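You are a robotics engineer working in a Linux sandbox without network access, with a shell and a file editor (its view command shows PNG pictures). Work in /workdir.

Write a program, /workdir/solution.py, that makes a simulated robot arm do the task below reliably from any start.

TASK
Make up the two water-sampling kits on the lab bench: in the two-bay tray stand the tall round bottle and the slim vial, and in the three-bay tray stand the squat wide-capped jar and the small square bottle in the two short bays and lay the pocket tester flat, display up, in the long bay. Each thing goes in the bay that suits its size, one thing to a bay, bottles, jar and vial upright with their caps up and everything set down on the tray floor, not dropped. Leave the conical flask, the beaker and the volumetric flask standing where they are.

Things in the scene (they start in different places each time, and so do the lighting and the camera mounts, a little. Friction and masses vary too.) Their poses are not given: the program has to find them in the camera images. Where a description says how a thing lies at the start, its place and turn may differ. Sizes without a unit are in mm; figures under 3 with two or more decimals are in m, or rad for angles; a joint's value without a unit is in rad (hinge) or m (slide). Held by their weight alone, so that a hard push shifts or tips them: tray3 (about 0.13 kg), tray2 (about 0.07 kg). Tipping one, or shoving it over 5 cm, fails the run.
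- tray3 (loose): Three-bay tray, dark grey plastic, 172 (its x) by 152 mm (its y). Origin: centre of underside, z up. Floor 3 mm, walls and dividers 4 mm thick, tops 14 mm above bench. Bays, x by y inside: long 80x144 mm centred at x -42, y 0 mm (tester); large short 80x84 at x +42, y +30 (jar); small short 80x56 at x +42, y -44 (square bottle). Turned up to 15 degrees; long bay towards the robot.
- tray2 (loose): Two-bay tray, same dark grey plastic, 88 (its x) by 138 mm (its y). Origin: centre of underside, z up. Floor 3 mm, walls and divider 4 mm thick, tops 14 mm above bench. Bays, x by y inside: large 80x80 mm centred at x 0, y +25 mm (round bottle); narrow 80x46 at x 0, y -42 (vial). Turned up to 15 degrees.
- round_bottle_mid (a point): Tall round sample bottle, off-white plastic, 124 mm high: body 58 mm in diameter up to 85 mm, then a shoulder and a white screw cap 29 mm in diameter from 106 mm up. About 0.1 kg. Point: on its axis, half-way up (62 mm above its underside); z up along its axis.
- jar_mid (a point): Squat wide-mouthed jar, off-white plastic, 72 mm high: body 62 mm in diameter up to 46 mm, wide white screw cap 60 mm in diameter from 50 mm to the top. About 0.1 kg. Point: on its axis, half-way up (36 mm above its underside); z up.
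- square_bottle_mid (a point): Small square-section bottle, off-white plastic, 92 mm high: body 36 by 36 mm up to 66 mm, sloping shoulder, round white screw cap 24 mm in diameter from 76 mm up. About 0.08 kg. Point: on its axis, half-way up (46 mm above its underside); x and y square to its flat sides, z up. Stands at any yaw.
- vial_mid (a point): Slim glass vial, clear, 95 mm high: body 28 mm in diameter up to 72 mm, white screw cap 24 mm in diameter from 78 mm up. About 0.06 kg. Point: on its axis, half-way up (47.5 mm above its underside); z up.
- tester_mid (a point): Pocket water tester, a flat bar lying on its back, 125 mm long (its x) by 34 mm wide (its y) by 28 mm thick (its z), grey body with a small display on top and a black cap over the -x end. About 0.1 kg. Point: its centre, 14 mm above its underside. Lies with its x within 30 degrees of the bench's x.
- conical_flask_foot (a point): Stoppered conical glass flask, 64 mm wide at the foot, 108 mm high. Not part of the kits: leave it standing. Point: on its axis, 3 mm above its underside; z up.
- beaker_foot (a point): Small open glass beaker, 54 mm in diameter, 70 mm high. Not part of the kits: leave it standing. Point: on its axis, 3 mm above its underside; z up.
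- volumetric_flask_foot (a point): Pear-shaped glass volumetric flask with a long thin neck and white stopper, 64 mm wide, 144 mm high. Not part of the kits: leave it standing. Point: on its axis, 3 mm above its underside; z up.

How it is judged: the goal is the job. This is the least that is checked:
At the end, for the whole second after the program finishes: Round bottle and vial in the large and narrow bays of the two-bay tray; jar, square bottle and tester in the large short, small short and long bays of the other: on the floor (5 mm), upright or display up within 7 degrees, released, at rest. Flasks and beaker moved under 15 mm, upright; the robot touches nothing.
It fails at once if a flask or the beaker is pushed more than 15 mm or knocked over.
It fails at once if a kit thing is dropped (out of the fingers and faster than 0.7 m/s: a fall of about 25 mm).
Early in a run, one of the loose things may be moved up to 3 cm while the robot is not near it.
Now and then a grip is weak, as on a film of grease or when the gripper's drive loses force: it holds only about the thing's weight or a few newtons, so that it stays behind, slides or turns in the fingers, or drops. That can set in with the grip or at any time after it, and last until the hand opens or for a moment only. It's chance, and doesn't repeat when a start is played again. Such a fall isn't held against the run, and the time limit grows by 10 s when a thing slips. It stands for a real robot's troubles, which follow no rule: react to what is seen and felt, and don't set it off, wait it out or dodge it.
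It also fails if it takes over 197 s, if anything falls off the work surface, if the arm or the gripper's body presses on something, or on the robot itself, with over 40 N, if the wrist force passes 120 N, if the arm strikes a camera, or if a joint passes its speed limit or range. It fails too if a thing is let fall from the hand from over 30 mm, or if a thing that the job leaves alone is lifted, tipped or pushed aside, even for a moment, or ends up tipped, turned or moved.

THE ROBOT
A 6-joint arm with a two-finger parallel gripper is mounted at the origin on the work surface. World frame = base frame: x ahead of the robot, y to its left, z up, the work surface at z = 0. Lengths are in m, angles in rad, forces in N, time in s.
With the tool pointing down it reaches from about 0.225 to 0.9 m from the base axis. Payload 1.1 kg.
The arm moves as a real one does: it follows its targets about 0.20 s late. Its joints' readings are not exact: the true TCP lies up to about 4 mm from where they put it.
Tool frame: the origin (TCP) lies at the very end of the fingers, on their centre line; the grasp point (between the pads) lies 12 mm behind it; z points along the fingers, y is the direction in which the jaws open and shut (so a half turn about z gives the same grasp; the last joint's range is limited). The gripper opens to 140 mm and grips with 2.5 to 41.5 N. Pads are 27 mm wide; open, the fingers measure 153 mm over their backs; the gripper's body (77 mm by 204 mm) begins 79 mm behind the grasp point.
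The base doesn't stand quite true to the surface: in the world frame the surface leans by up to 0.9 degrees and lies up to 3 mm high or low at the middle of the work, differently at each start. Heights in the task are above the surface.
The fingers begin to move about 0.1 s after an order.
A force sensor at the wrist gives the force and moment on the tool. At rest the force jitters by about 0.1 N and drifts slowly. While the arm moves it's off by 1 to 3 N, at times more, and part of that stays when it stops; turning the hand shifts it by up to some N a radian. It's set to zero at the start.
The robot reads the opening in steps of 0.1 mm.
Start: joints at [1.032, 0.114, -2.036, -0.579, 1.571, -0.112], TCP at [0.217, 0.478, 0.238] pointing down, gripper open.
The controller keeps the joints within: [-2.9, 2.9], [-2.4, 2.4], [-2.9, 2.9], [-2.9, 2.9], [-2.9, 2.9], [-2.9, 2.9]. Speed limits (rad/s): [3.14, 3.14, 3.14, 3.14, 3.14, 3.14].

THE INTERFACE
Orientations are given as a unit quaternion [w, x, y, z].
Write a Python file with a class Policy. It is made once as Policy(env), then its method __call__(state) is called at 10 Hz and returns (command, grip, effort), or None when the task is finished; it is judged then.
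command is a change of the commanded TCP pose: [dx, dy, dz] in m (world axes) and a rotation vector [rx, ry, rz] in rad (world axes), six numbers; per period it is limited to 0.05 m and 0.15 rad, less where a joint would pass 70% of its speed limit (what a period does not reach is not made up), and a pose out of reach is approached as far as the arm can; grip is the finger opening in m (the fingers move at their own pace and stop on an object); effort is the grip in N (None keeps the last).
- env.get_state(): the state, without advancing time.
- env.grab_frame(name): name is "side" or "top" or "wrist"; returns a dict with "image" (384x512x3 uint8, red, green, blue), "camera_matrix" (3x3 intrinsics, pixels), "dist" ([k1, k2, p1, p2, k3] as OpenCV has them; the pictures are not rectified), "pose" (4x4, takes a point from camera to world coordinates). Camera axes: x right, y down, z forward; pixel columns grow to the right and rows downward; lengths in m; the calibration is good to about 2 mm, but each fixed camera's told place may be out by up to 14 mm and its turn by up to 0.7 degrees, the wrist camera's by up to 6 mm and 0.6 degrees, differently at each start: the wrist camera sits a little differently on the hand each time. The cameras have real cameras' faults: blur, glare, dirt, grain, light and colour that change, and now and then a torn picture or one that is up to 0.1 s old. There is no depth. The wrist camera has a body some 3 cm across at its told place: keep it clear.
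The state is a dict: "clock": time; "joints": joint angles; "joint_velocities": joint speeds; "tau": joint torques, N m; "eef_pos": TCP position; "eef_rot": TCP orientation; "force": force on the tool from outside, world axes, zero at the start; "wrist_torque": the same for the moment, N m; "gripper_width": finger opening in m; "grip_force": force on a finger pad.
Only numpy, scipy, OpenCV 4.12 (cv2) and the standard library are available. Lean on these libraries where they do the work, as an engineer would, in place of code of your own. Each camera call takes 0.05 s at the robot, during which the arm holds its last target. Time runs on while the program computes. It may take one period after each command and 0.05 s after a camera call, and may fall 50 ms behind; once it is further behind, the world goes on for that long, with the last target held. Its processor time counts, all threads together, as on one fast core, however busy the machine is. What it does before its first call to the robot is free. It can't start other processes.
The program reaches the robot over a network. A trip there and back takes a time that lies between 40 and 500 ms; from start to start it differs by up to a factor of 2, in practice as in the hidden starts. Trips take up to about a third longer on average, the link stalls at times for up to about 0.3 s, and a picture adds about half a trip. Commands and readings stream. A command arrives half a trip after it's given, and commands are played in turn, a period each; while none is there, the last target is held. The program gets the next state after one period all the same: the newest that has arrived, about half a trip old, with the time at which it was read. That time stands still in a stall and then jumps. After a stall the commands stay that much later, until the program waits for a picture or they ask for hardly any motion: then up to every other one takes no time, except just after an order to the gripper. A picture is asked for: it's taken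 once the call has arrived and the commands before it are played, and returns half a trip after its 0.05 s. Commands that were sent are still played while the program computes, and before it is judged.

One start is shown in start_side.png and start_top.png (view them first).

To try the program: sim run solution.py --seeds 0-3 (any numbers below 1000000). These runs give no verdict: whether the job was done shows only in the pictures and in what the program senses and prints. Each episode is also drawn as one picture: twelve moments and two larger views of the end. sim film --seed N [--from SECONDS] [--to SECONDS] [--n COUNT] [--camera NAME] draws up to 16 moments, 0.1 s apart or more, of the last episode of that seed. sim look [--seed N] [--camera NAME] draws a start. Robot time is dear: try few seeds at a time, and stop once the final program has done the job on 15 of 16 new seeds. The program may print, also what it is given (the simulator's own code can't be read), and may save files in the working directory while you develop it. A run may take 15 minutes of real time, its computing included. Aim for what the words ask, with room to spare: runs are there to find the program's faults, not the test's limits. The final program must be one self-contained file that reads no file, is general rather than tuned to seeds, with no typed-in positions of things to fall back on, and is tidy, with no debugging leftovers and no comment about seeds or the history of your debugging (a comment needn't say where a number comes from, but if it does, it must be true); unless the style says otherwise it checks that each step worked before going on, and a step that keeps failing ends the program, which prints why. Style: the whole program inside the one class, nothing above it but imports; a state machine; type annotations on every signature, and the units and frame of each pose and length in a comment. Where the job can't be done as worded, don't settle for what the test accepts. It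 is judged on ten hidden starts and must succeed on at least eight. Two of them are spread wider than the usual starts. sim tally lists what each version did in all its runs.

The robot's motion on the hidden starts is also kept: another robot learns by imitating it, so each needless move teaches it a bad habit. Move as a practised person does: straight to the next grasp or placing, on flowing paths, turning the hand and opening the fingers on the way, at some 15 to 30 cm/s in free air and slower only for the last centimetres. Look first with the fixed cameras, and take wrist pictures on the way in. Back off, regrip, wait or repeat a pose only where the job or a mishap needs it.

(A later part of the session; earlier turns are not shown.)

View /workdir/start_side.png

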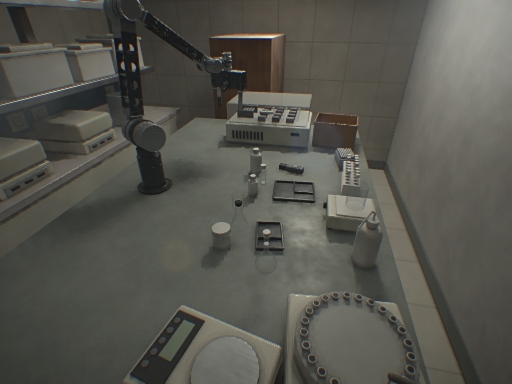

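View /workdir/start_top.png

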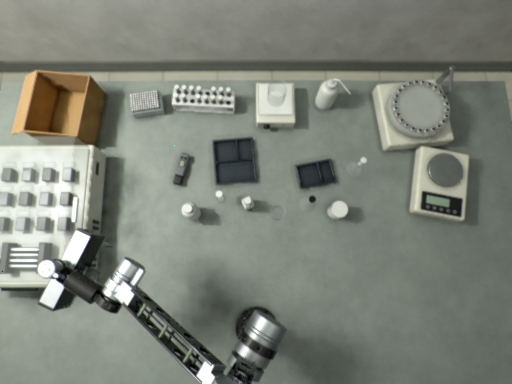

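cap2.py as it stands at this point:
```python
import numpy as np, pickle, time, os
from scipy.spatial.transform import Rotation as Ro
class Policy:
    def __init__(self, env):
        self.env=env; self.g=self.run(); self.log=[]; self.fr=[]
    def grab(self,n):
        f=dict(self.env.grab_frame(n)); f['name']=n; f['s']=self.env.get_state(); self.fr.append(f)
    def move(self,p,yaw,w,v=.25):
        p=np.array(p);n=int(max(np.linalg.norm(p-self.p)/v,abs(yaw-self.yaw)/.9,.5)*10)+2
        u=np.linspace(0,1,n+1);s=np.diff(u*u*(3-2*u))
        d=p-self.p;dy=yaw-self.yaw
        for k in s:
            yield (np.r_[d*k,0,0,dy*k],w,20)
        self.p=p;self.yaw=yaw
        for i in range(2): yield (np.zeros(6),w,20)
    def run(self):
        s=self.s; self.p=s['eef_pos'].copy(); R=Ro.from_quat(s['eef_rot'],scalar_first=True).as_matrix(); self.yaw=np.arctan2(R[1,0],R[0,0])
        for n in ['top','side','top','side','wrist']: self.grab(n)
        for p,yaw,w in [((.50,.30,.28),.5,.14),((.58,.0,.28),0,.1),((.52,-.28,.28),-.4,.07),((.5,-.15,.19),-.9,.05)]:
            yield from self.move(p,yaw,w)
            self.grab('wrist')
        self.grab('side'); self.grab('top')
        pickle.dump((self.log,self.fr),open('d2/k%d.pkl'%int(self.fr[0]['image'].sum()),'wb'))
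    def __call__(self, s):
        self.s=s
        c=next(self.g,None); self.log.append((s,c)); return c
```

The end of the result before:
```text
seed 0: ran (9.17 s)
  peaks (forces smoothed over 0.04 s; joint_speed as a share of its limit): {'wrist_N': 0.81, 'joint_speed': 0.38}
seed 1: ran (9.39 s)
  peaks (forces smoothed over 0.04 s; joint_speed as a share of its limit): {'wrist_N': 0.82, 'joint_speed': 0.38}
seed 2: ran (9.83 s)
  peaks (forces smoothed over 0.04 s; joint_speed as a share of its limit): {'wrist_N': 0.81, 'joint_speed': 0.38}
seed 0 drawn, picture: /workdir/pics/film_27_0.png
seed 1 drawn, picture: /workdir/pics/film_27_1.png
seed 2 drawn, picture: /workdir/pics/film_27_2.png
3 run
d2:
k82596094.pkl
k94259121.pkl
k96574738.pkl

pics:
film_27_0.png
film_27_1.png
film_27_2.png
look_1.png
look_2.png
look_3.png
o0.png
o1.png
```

```bash
cd /workdir; cat > ren.py <<'E'
import glob,os,pickle
m={}
for s in range(24):
    m[int(pickle.load(open(f'data/seed{s}.pkl','rb'))[1][0]['image'].sum())]=s
for f in glob.glob('d2/k*.pkl'):
    os.rename(f,'d2/seed%d.pkl'%m[int(f[4:-4])])
E
python3 ren.py; python3 - <<'E'
import pickle,numpy as np,cv2
from scipy.spatial.transform import Rotation as Ro
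np.set_printoptions(precision=4,suppress=True,linewidth=200)
rows=[]
for s in range(3):
    log,fr=pickle.load(open(f'd2/seed{s}.pkl','rb'))
    rows.append(np.hstack([f['image'] for f in fr[5:9]]))
    for f in fr[4:9]:
        st=f['s'];T=np.eye(4);T[:3,:3]=Ro.from_quat(st['eef_rot'],scalar_first=True).as_matrix();T[:3,3]=st['eef_pos']
        X=np.linalg.inv(T)@f['pose'];print(st['clock'],X[:3,3],Ro.from_matrix(X[:3,:3]).as_euler('xyz',degrees=True),st['gripper_width'])
cv2.imwrite('pics/o0.png',np.vstack(rows)[...,::-1])
p=log[0][0]['eef_pos'].copy()
for st,c in log:
    print('%.3f'%st['clock'],p,st['eef_pos'],st['force'],'%.4f'%st['gripper_width'],st['joints'])
    if c: p+=c[0][:3]
E
```

View /workdir/pics/o0.png

View /workdir/pics/film_27_1.png

```text
0.8917 [ 0.0774 -0.0133 -0.1735] [-15.2592   0.0438  90.0143] 0.139644
2.7833 [ 0.0766 -0.0147 -0.1733] [-15.2494   0.0454  89.8433] 0.139644
4.5667 [ 0.0769 -0.0148 -0.1734] [-15.2582   0.0445  89.8966] 0.100008
6.2583 [ 0.077  -0.0148 -0.1734] [-15.2641   0.0439  89.9128] 0.06998399999999999
7.4583 [ 0.0791 -0.013  -0.1745] [-15.3398   0.0838  89.4294] 0.050004
0.9833 [ 0.0774 -0.0133 -0.1735] [-15.2593   0.0437  90.0137] 0.139644
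2.9 [ 0.0765 -0.0148 -0.1732] [-15.2546   0.0454  89.8373] 0.139644
4.7083 [ 0.0769 -0.0148 -0.1734] [-15.2599   0.0447  89.8916] 0.100008
6.4167 [ 0.077  -0.0149 -0.1734] [-15.2631   0.045   89.9076] 0.06998399999999999
7.625 [ 0.0791 -0.013  -0.1745] [-15.3408   0.0844  89.4294] 0.050004
1.1667 [ 0.0774 -0.0133 -0.1735] [-15.2588   0.0442  90.0135] 0.139644
3.1167 [ 0.0765 -0.0148 -0.1732] [-15.2556   0.0456  89.837 ] 0.139644
4.975 [ 0.0769 -0.0149 -0.1734] [-15.2596   0.0451  89.8849] 0.100008
6.7167 [ 0.077  -0.015  -0.1734] [-15.2629   0.0449  89.9046] 0.06998399999999999
7.9667 [ 0.079  -0.013  -0.1744] [-15.3429   0.086   89.4463] 0.050004
0.000 [0.2169 0.4772 0.2377] [0.2169 0.4772 0.2377] [0. 0. 0.] 0.1396 [ 1.032   0.1138 -2.037  -0.5778  1.5708 -0.112 ]
1.267 [0.2205 0.475  0.2383] [0.2169 0.4772 0.2377] [-0.0354  0.0092 -0.0351] 0.1396 [ 1.032   0.1138 -2.037  -0.5777  1.5708 -0.112 ]
1.367 [0.2307 0.4686 0.2398] [0.2169 0.4772 0.2377] [-0.1528 -0.0723  0.03  ] 0.1396 [ 1.032   0.1138 -2.037  -0.5778  1.5708 -0.112 ]
1.467 [0.2464 0.4588 0.2421] [0.2176 0.4769 0.2379] [-0.0222  0.2472 -0.5515] 0.1396 [ 1.0306  0.1134 -2.037  -0.5778  1.5708 -0.112 ]
1.567 [0.2666 0.4461 0.2451] [0.2219 0.4748 0.239 ] [-0.8841  0.8373 -0.0788] 0.1396 [ 1.0213  0.1112 -2.037  -0.5772  1.5709 -0.112 ]
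1.667 [0.2903 0.4313 0.2487] [0.2308 0.4696 0.2405] [-1.4582  0.7572 -0.8393] 0.1396 [ 1.0015  0.1071 -2.037  -0.5734  1.5709 -0.112 ]
1.767 [0.3166 0.4149 0.2526] [0.2449 0.4609 0.2426] [ 0.4246 -0.9718 -0.7396] 0.1396 [ 0.9698  0.1014 -2.037  -0.5677  1.5708 -0.112 ]
1.867 [0.3443 0.3975 0.2567] [0.2631 0.4491 0.2448] [-0.0815 -0.4309 -0.1129] 0.1396 [ 0.9279  0.0957 -2.0361 -0.5598  1.5708 -0.112 ]
1.967 [0.3726 0.3798 0.261 ] [0.2854 0.4354 0.2481] [-0.1993  1.279   0.0217] 0.1396 [ 0.8777  0.0914 -2.0308 -0.5502  1.5708 -0.1118]
2.067 [0.4004 0.3624 0.2651] [0.3104 0.42   0.2519] [ 1.1957 -0.6967 -1.689 ] 0.1396 [ 0.8217  0.0899 -2.0207 -0.5389  1.5708 -0.1109]
2.167 [0.4266 0.346  0.269 ] [0.3373 0.4034 0.2567] [-0.9695  1.367   0.35  ] 0.1396 [ 0.7626  0.091  -2.0056 -0.5265  1.5708 -0.1089]
2.267 [0.4503 0.3311 0.2726] [0.3649 0.3862 0.2612] [ 1.5533 -0.5667 -0.5504] 0.1396 [ 0.7031  0.0973 -1.9852 -0.5131  1.5708 -0.1055]
2.367 [0.4706 0.3184 0.2756] [0.3923 0.369  0.2653] [-1.177   0.9398  0.5164] 0.1396 [ 0.6457  0.1083 -1.9605 -0.4993  1.5708 -0.1004]
2.475 [0.4862 0.3086 0.2779] [0.4205 0.3512 0.2695] [-1.2741 -0.7274 -0.0144] 0.1396 [ 0.5885  0.1237 -1.9301 -0.4843  1.5708 -0.0931]
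2.567 [0.4964 0.3023 0.2795] [0.4424 0.3373 0.2727] [ 0.0783 -0.5004  1.4072] 0.1396 [ 0.5457  0.1385 -1.9033 -0.4722  1.5708 -0.086 ]
2.675 [0.5  0.3  0.28] [0.4647 0.323  0.276 ] [-0.9763  0.1319 -1.0885] 0.1396 [ 0.5035  0.1558 -1.8731 -0.4591  1.5708 -0.0773]
2.767 [0.5  0.3  0.28] [0.4796 0.3133 0.2781] [ 0.1913  1.3695 -1.7637] 0.1396 [ 0.476   0.1687 -1.8511 -0.45    1.5708 -0.0706]
2.867 [0.5  0.3  0.28] [0.4909 0.3062 0.2796] [-0.3048 -0.0808  0.252 ] 0.1396 [ 0.4561  0.1796 -1.8333 -0.4428  1.5708 -0.065 ]
3.217 [0.5012 0.2956 0.28  ] [0.4997 0.3011 0.2808] [-0.1732 -0.4604  0.0465] 0.1396 [ 0.4416  0.1889 -1.8182 -0.4363  1.5708 -0.0599]
3.317 [0.5044 0.2834 0.28  ] [0.4999 0.301  0.2808] [-0.0858 -0.2504  0.2164] 0.1396 [ 0.4413  0.1893 -1.8178 -0.4362  1.5708 -0.0598]
3.417 [0.5094 0.2646 0.28  ] [0.5006 0.2999 0.2808] [-0.2462  0.2186  0.1172] 0.1323 [ 0.439   0.1893 -1.8177 -0.4362  1.5708 -0.0598]
3.525 [0.5159 0.2405 0.28  ] [0.5026 0.2942 0.2806] [0.386  0.9272 0.5856] 0.1107 [ 0.4286  0.1872 -1.8205 -0.4362  1.5709 -0.0598]
3.617 [0.5233 0.2125 0.28  ] [0.5052 0.2835 0.2803] [-1.4078 -0.7187  0.1886] 0.1015 [ 0.4099  0.1813 -1.8283 -0.4367  1.5709 -0.061 ]
3.717 [0.5315 0.1819 0.28  ] [0.5099 0.2661 0.2805] [-0.0783 -1.1053  1.0722] 0.1002 [ 0.3788  0.172  -1.8392 -0.4391  1.5708 -0.0633]
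3.817 [0.54 0.15 0.28] [0.5158 0.2447 0.2807] [-0.363   1.0955  1.3631] 0.1000 [ 0.34    0.1625 -1.8504 -0.441   1.5708 -0.0663]
3.917 [0.5485 0.1181 0.28  ] [0.5228 0.2191 0.2808] [0.0788 1.6108 0.7822] 0.1000 [ 0.2931  0.1536 -1.8608 -0.4427  1.5708 -0.0705]
4.025 [0.5567 0.0875 0.28  ] [0.5314 0.1877 0.2809] [ 1.4574 -0.1811 -1.0827] 0.1000 [ 0.2352  0.1463 -1.8693 -0.4441  1.5708 -0.0759]
4.117 [0.5641 0.0595 0.28  ] [0.5391 0.1594 0.2809] [-1.0614 -1.2984  1.0567] 0.1000 [ 0.1829  0.1431 -1.8731 -0.4447  1.5708 -0.0808]
4.217 [0.5706 0.0354 0.28  ] [0.5471 0.1281 0.2809] [0.1655 0.2356 0.2275] 0.1000 [ 0.1254  0.1427 -1.8735 -0.4448  1.5708 -0.0861]
4.317 [0.5756 0.0166 0.28  ] [0.5546 0.0977 0.2809] [ 0.4082 -0.0659  0.6599] 0.1000 [ 0.07    0.1453 -1.8707 -0.4448  1.5708 -0.0907]
4.417 [0.5788 0.0044 0.28  ] [0.5622 0.0696 0.2811] [-2.4812 -1.5347 -0.9174] 0.1000 [ 0.0193  0.1518 -1.8629 -0.4447  1.5708 -0.0944]
4.525 [0.58 0.   0.28] [0.5691 0.043  0.2811] [-2.2369 -0.2023  1.2601] 0.1000 [-0.0276  0.1609 -1.852  -0.4432  1.5708 -0.097 ]
4.617 [0.58 0.   0.28] [0.5736 0.0249 0.281 ] [ 0.0396 -1.9459  1.9668] 0.1000 [-0.0589  0.1686 -1.843  -0.4416  1.5708 -0.0984]
4.717 [0.58 0.   0.28] [0.5771 0.0114 0.2809] [ 0.7414 -1.5312  1.4008] 0.1000 [-0.0821  0.1754 -1.8348 -0.4399  1.5708 -0.0993]
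5.075 [ 0.579  -0.0047  0.28  ] [0.5802 0.0015 0.2808] [-0.1666  0.0032 -0.1051] 0.1000 [-0.0988  0.1819 -1.8267 -0.438   1.5708 -0.1001]
5.175 [ 0.5762 -0.0178  0.28  ] [0.5803 0.0012 0.2808] [-0.188   0.1036 -0.1812] 0.1000 [-0.0992  0.1822 -1.8265 -0.4379  1.5708 -0.1001]
5.275 [ 0.5719 -0.0379  0.28  ] [ 0.5803 -0.0002  0.2808] [0.1207 0.3459 0.1812] 0.0927 [-0.1016  0.1822 -1.8265 -0.4379  1.5708 -0.1007]
5.375 [ 0.5665 -0.0632  0.28  ] [ 0.5796 -0.0058  0.2807] [-0.3078  1.4975 -0.6515] 0.0748 [-0.1115  0.1811 -1.8279 -0.4379  1.5709 -0.1027]
5.475 [ 0.5602 -0.0924  0.28  ] [ 0.5767 -0.0178  0.2804] [ 0.0332 -0.0171 -0.4584] 0.0706 [-0.1328  0.1763 -1.8343 -0.4379  1.5708 -0.1069]
5.575 [ 0.5535 -0.1239  0.28  ] [ 0.5728 -0.0363  0.2805] [-1.3162  2.1165  0.6587] 0.0701 [-0.1658  0.1695 -1.8423 -0.4394  1.5708 -0.1134]
5.675 [ 0.5465 -0.1561  0.28  ] [ 0.568  -0.06    0.2806] [ 0.9612 -0.2038 -1.1129] 0.0700 [-0.2083  0.1631 -1.8497 -0.4407  1.5708 -0.122 ]
5.775 [ 0.5398 -0.1876  0.28  ] [ 0.5622 -0.0877  0.2807] [ 0.3021 -0.8949  1.6124] 0.0700 [-0.2581  0.1584 -1.8551 -0.4416  1.5708 -0.1322]
5.875 [ 0.5335 -0.2168  0.28  ] [ 0.5559 -0.118   0.2808] [ 0.9742 -2.8078  0.4904] 0.0700 [-0.3125  0.1567 -1.857  -0.4419  1.5708 -0.1434]
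5.975 [ 0.5281 -0.2421  0.28  ] [ 0.5486 -0.1491  0.2807] [-0.9468  1.2641 -0.9031] 0.0700 [-0.3687  0.1573 -1.8565 -0.4419  1.5708 -0.1546]
6.075 [ 0.5238 -0.2622  0.28  ] [ 0.542  -0.1799  0.2809] [-2.3374 -0.2504  2.0008] 0.0700 [-0.4234  0.1621 -1.8506 -0.4419  1.5708 -0.165 ]
6.175 [ 0.521  -0.2753  0.28  ] [ 0.5358 -0.2089  0.2811] [-0.0617  0.7045  0.6787] 0.0700 [-0.4739  0.1704 -1.8405 -0.4409  1.5708 -0.174 ]
6.275 [ 0.52 -0.28  0.28] [ 0.5301 -0.2343  0.281 ] [-0.4664 -3.0792 -0.044 ] 0.0700 [-0.5176  0.1803 -1.8286 -0.4387  1.5708 -0.1811]
6.383 [ 0.52 -0.28  0.28] [ 0.5251 -0.2562  0.2809] [-0.8906 -0.245  -1.4031] 0.0700 [-0.5545  0.1906 -1.8162 -0.4364  1.5708 -0.1866]
6.475 [ 0.52 -0.28  0.28] [ 0.5223 -0.2686  0.2807] [0.5088 0.1368 0.8641] 0.0700 [-0.575   0.1973 -1.8079 -0.4346  1.5708 -0.1895]
6.817 [ 0.5191 -0.2744  0.2761] [ 0.5206 -0.2785  0.2808] [0.3052 0.1096 0.1032] 0.0700 [-0.5908  0.2039 -1.7994 -0.4326  1.5708 -0.1921]
6.917 [ 0.5169 -0.2597  0.2659] [ 0.5206 -0.2787  0.2808] [ 0.017  -0.1955  0.2879] 0.0700 [-0.5911  0.2041 -1.7992 -0.4326  1.5708 -0.1921]
7.017 [ 0.5137 -0.2389  0.2515] [ 0.5204 -0.2784  0.2802] [ 0.3248 -0.5877  0.5199] 0.0626 [-0.5907  0.2041 -1.801  -0.4344  1.5708 -0.1833]
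7.117 [ 0.51  -0.215  0.235] [ 0.5195 -0.2729  0.2754] [ 1.6305 -0.3482  0.9659] 0.0516 [-0.5839  0.2017 -1.8181 -0.4493  1.5708 -0.1491]
7.217 [ 0.5063 -0.1911  0.2185] [ 0.5177 -0.2603  0.2663] [ 0.2859 -0.348   0.3559] 0.0502 [-0.5673  0.1955 -1.8524 -0.4772  1.5708 -0.0823]
7.317 [ 0.5031 -0.1703  0.2041] [ 0.5151 -0.2418  0.2535] [-2.5355 -1.3875 -0.0401] 0.0500 [-0.5421  0.1882 -1.8999 -0.5172  1.5708  0.0132]
7.417 [ 0.5009 -0.1556  0.1939] [ 0.5119 -0.2198  0.2383] [ 0.049  -1.7066 -0.1584] 0.0500 [-0.5111  0.1824 -1.9535 -0.5646  1.5708  0.1265]
7.517 [ 0.5  -0.15  0.19] [ 0.5084 -0.1972  0.2227] [ 1.5349  0.9559 -0.6403] 0.0500 [-0.4778  0.1798 -2.0059 -0.6136  1.5708  0.2435]
7.617 [ 0.5  -0.15  0.19] [ 0.505 -0.177  0.209] [ 0.3505 -0.7792  1.2625] 0.0500 [-0.4471  0.1797 -2.0506 -0.6576  1.5708  0.3486]
```

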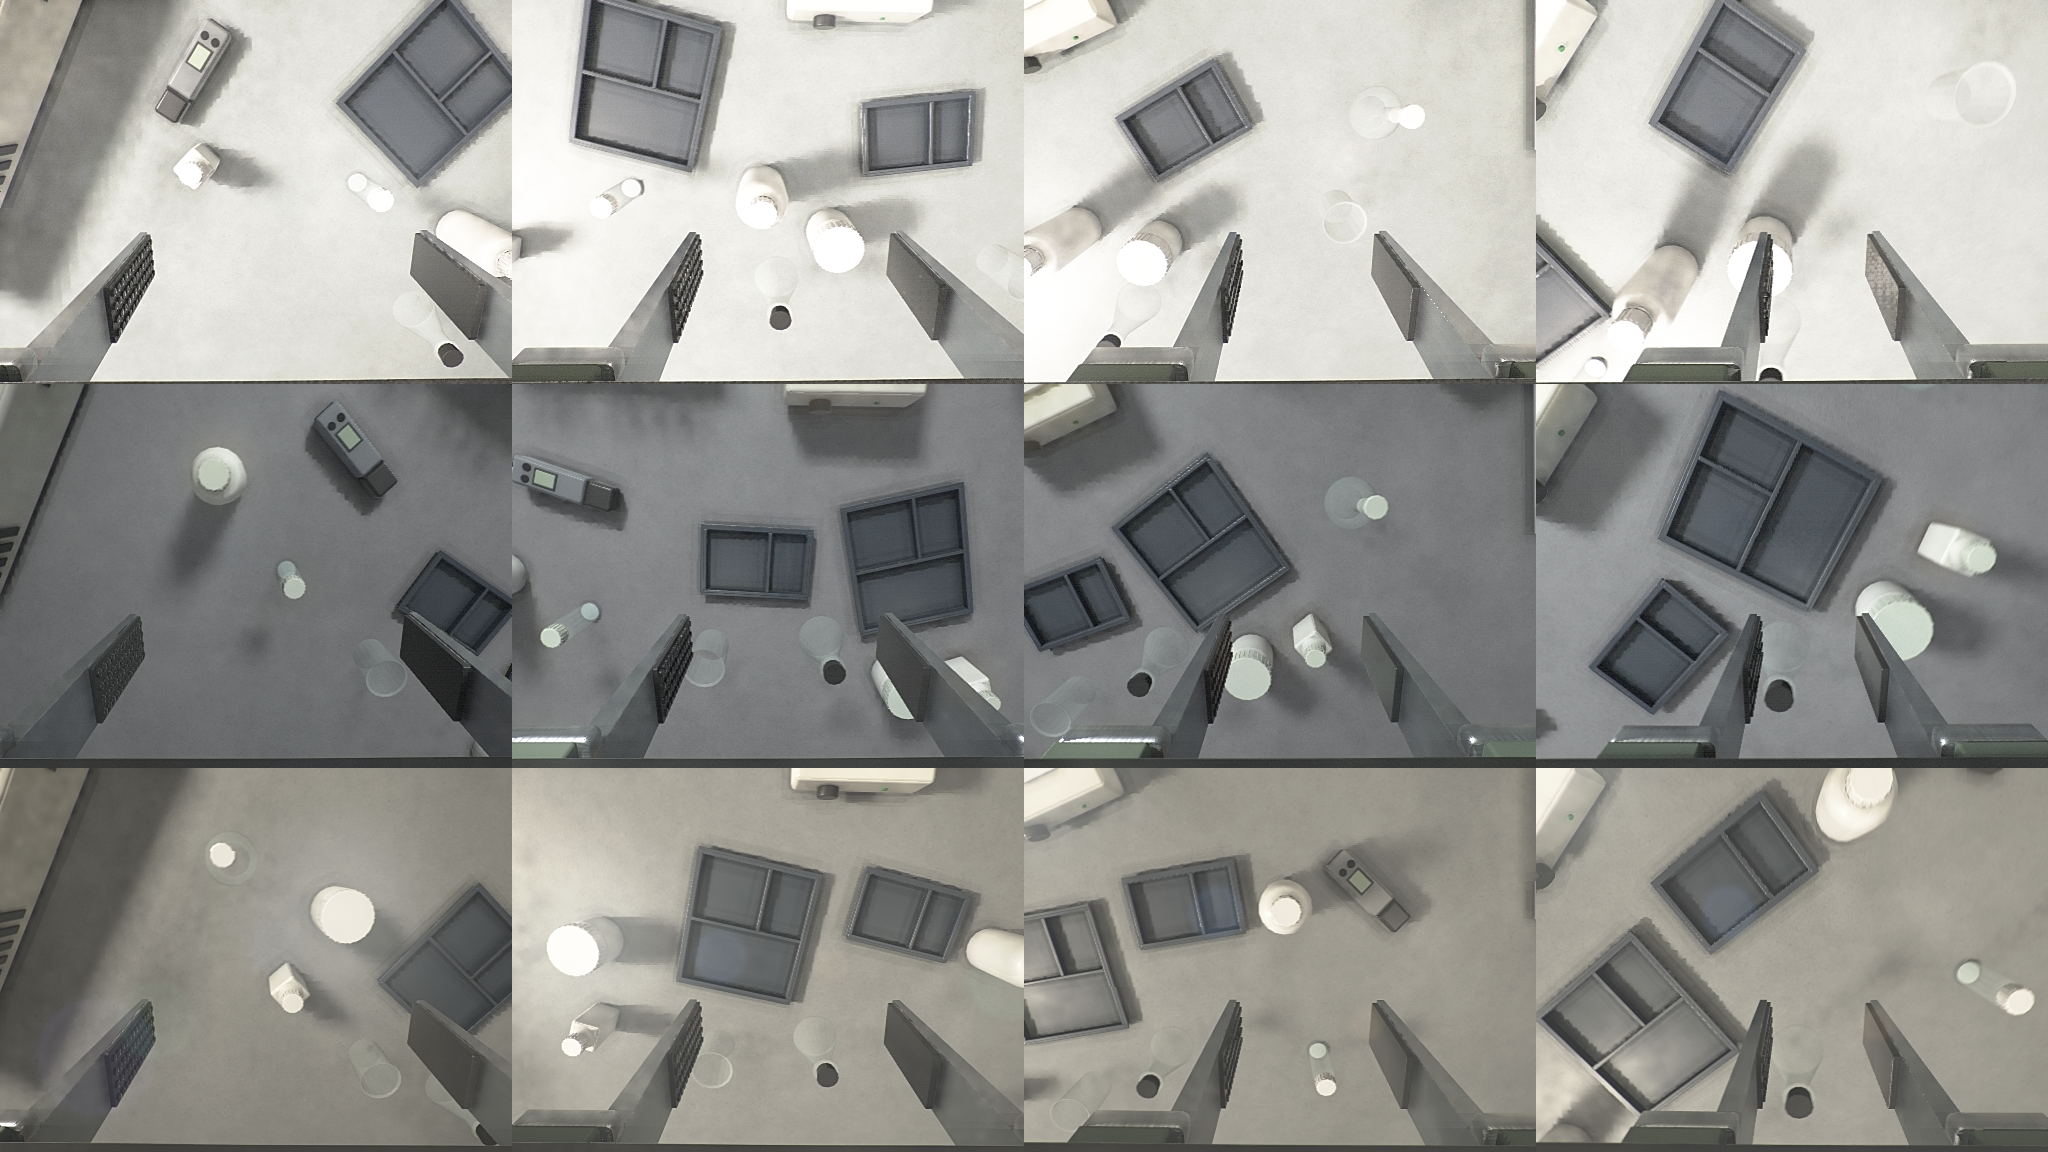

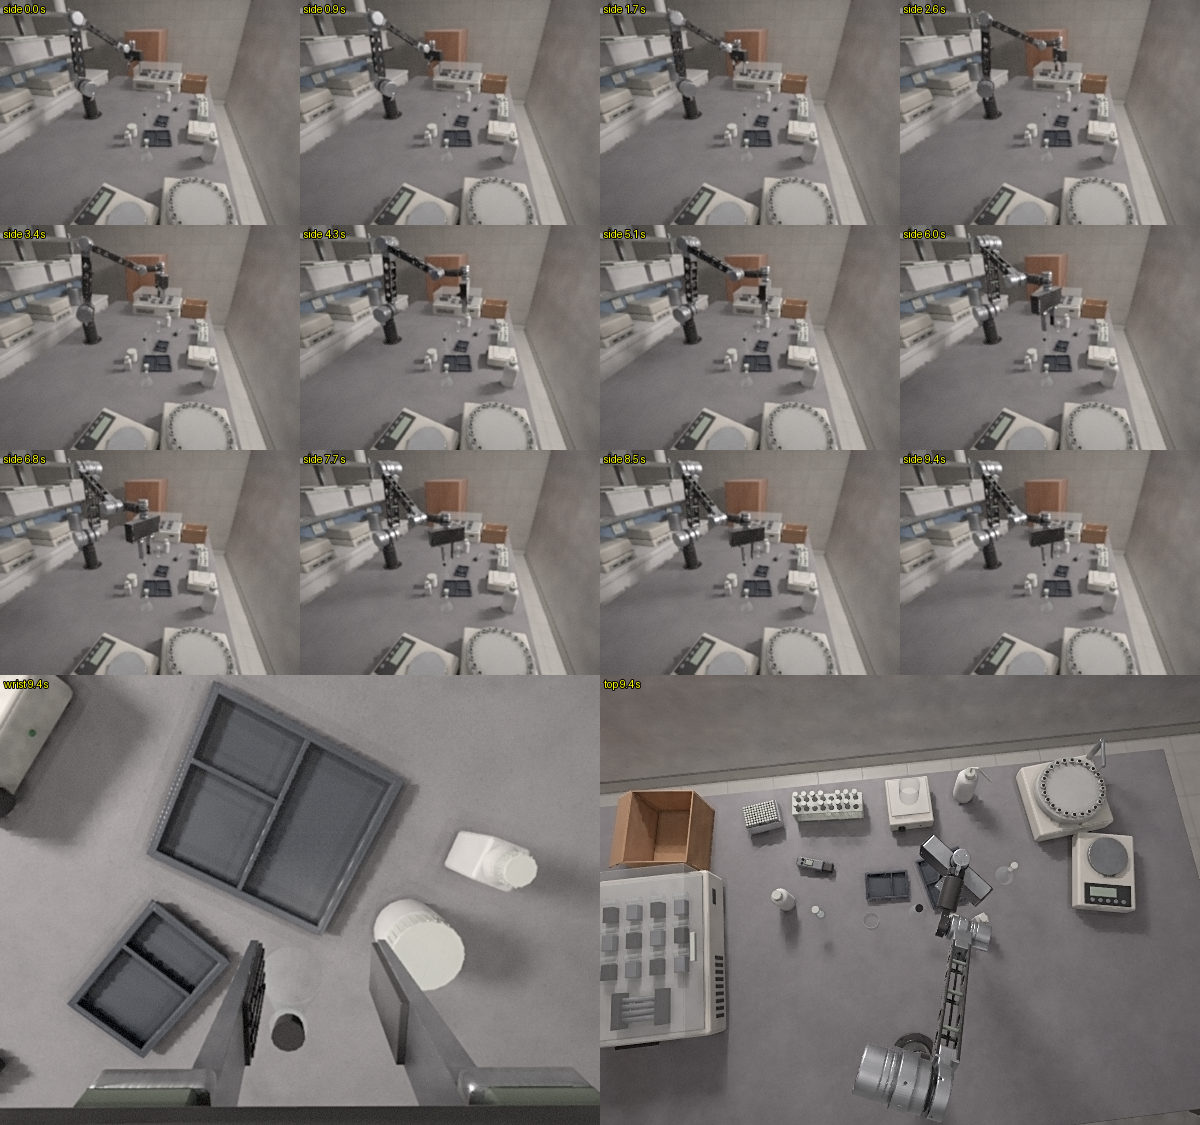

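```bash
cd /workdir; sim run cap2.py --seeds 4,6,9,11,13,14,18,21,23 | grep -c ran; python3 ren.py; ls d2; python3 - <<'E'
import pickle,numpy as np,cv2
rows=[]
for s in [4,6,9,11,13,14,18,21,23]:
    log,fr=pickle.load(open(f'd2/seed{s}.pkl','rb'))
    rows.append(np.hstack([f['image'] for f in fr[5:9]]))
cv2.imwrite('pics/o0.png',np.vstack(rows[:5])[...,::-1])
cv2.imwrite('pics/o1.png',np.vstack(rows[5:])[...,::-1])
E
```

View /workdir/pics/o0.png

View /workdir/pics/o1.png

```text
9
seed0.pkl
seed1.pkl
seed11.pkl
seed13.pkl
seed14.pkl
seed18.pkl
seed2.pkl
seed21.pkl
seed23.pkl
seed4.pkl
seed6.pkl
seed9.pkl
```

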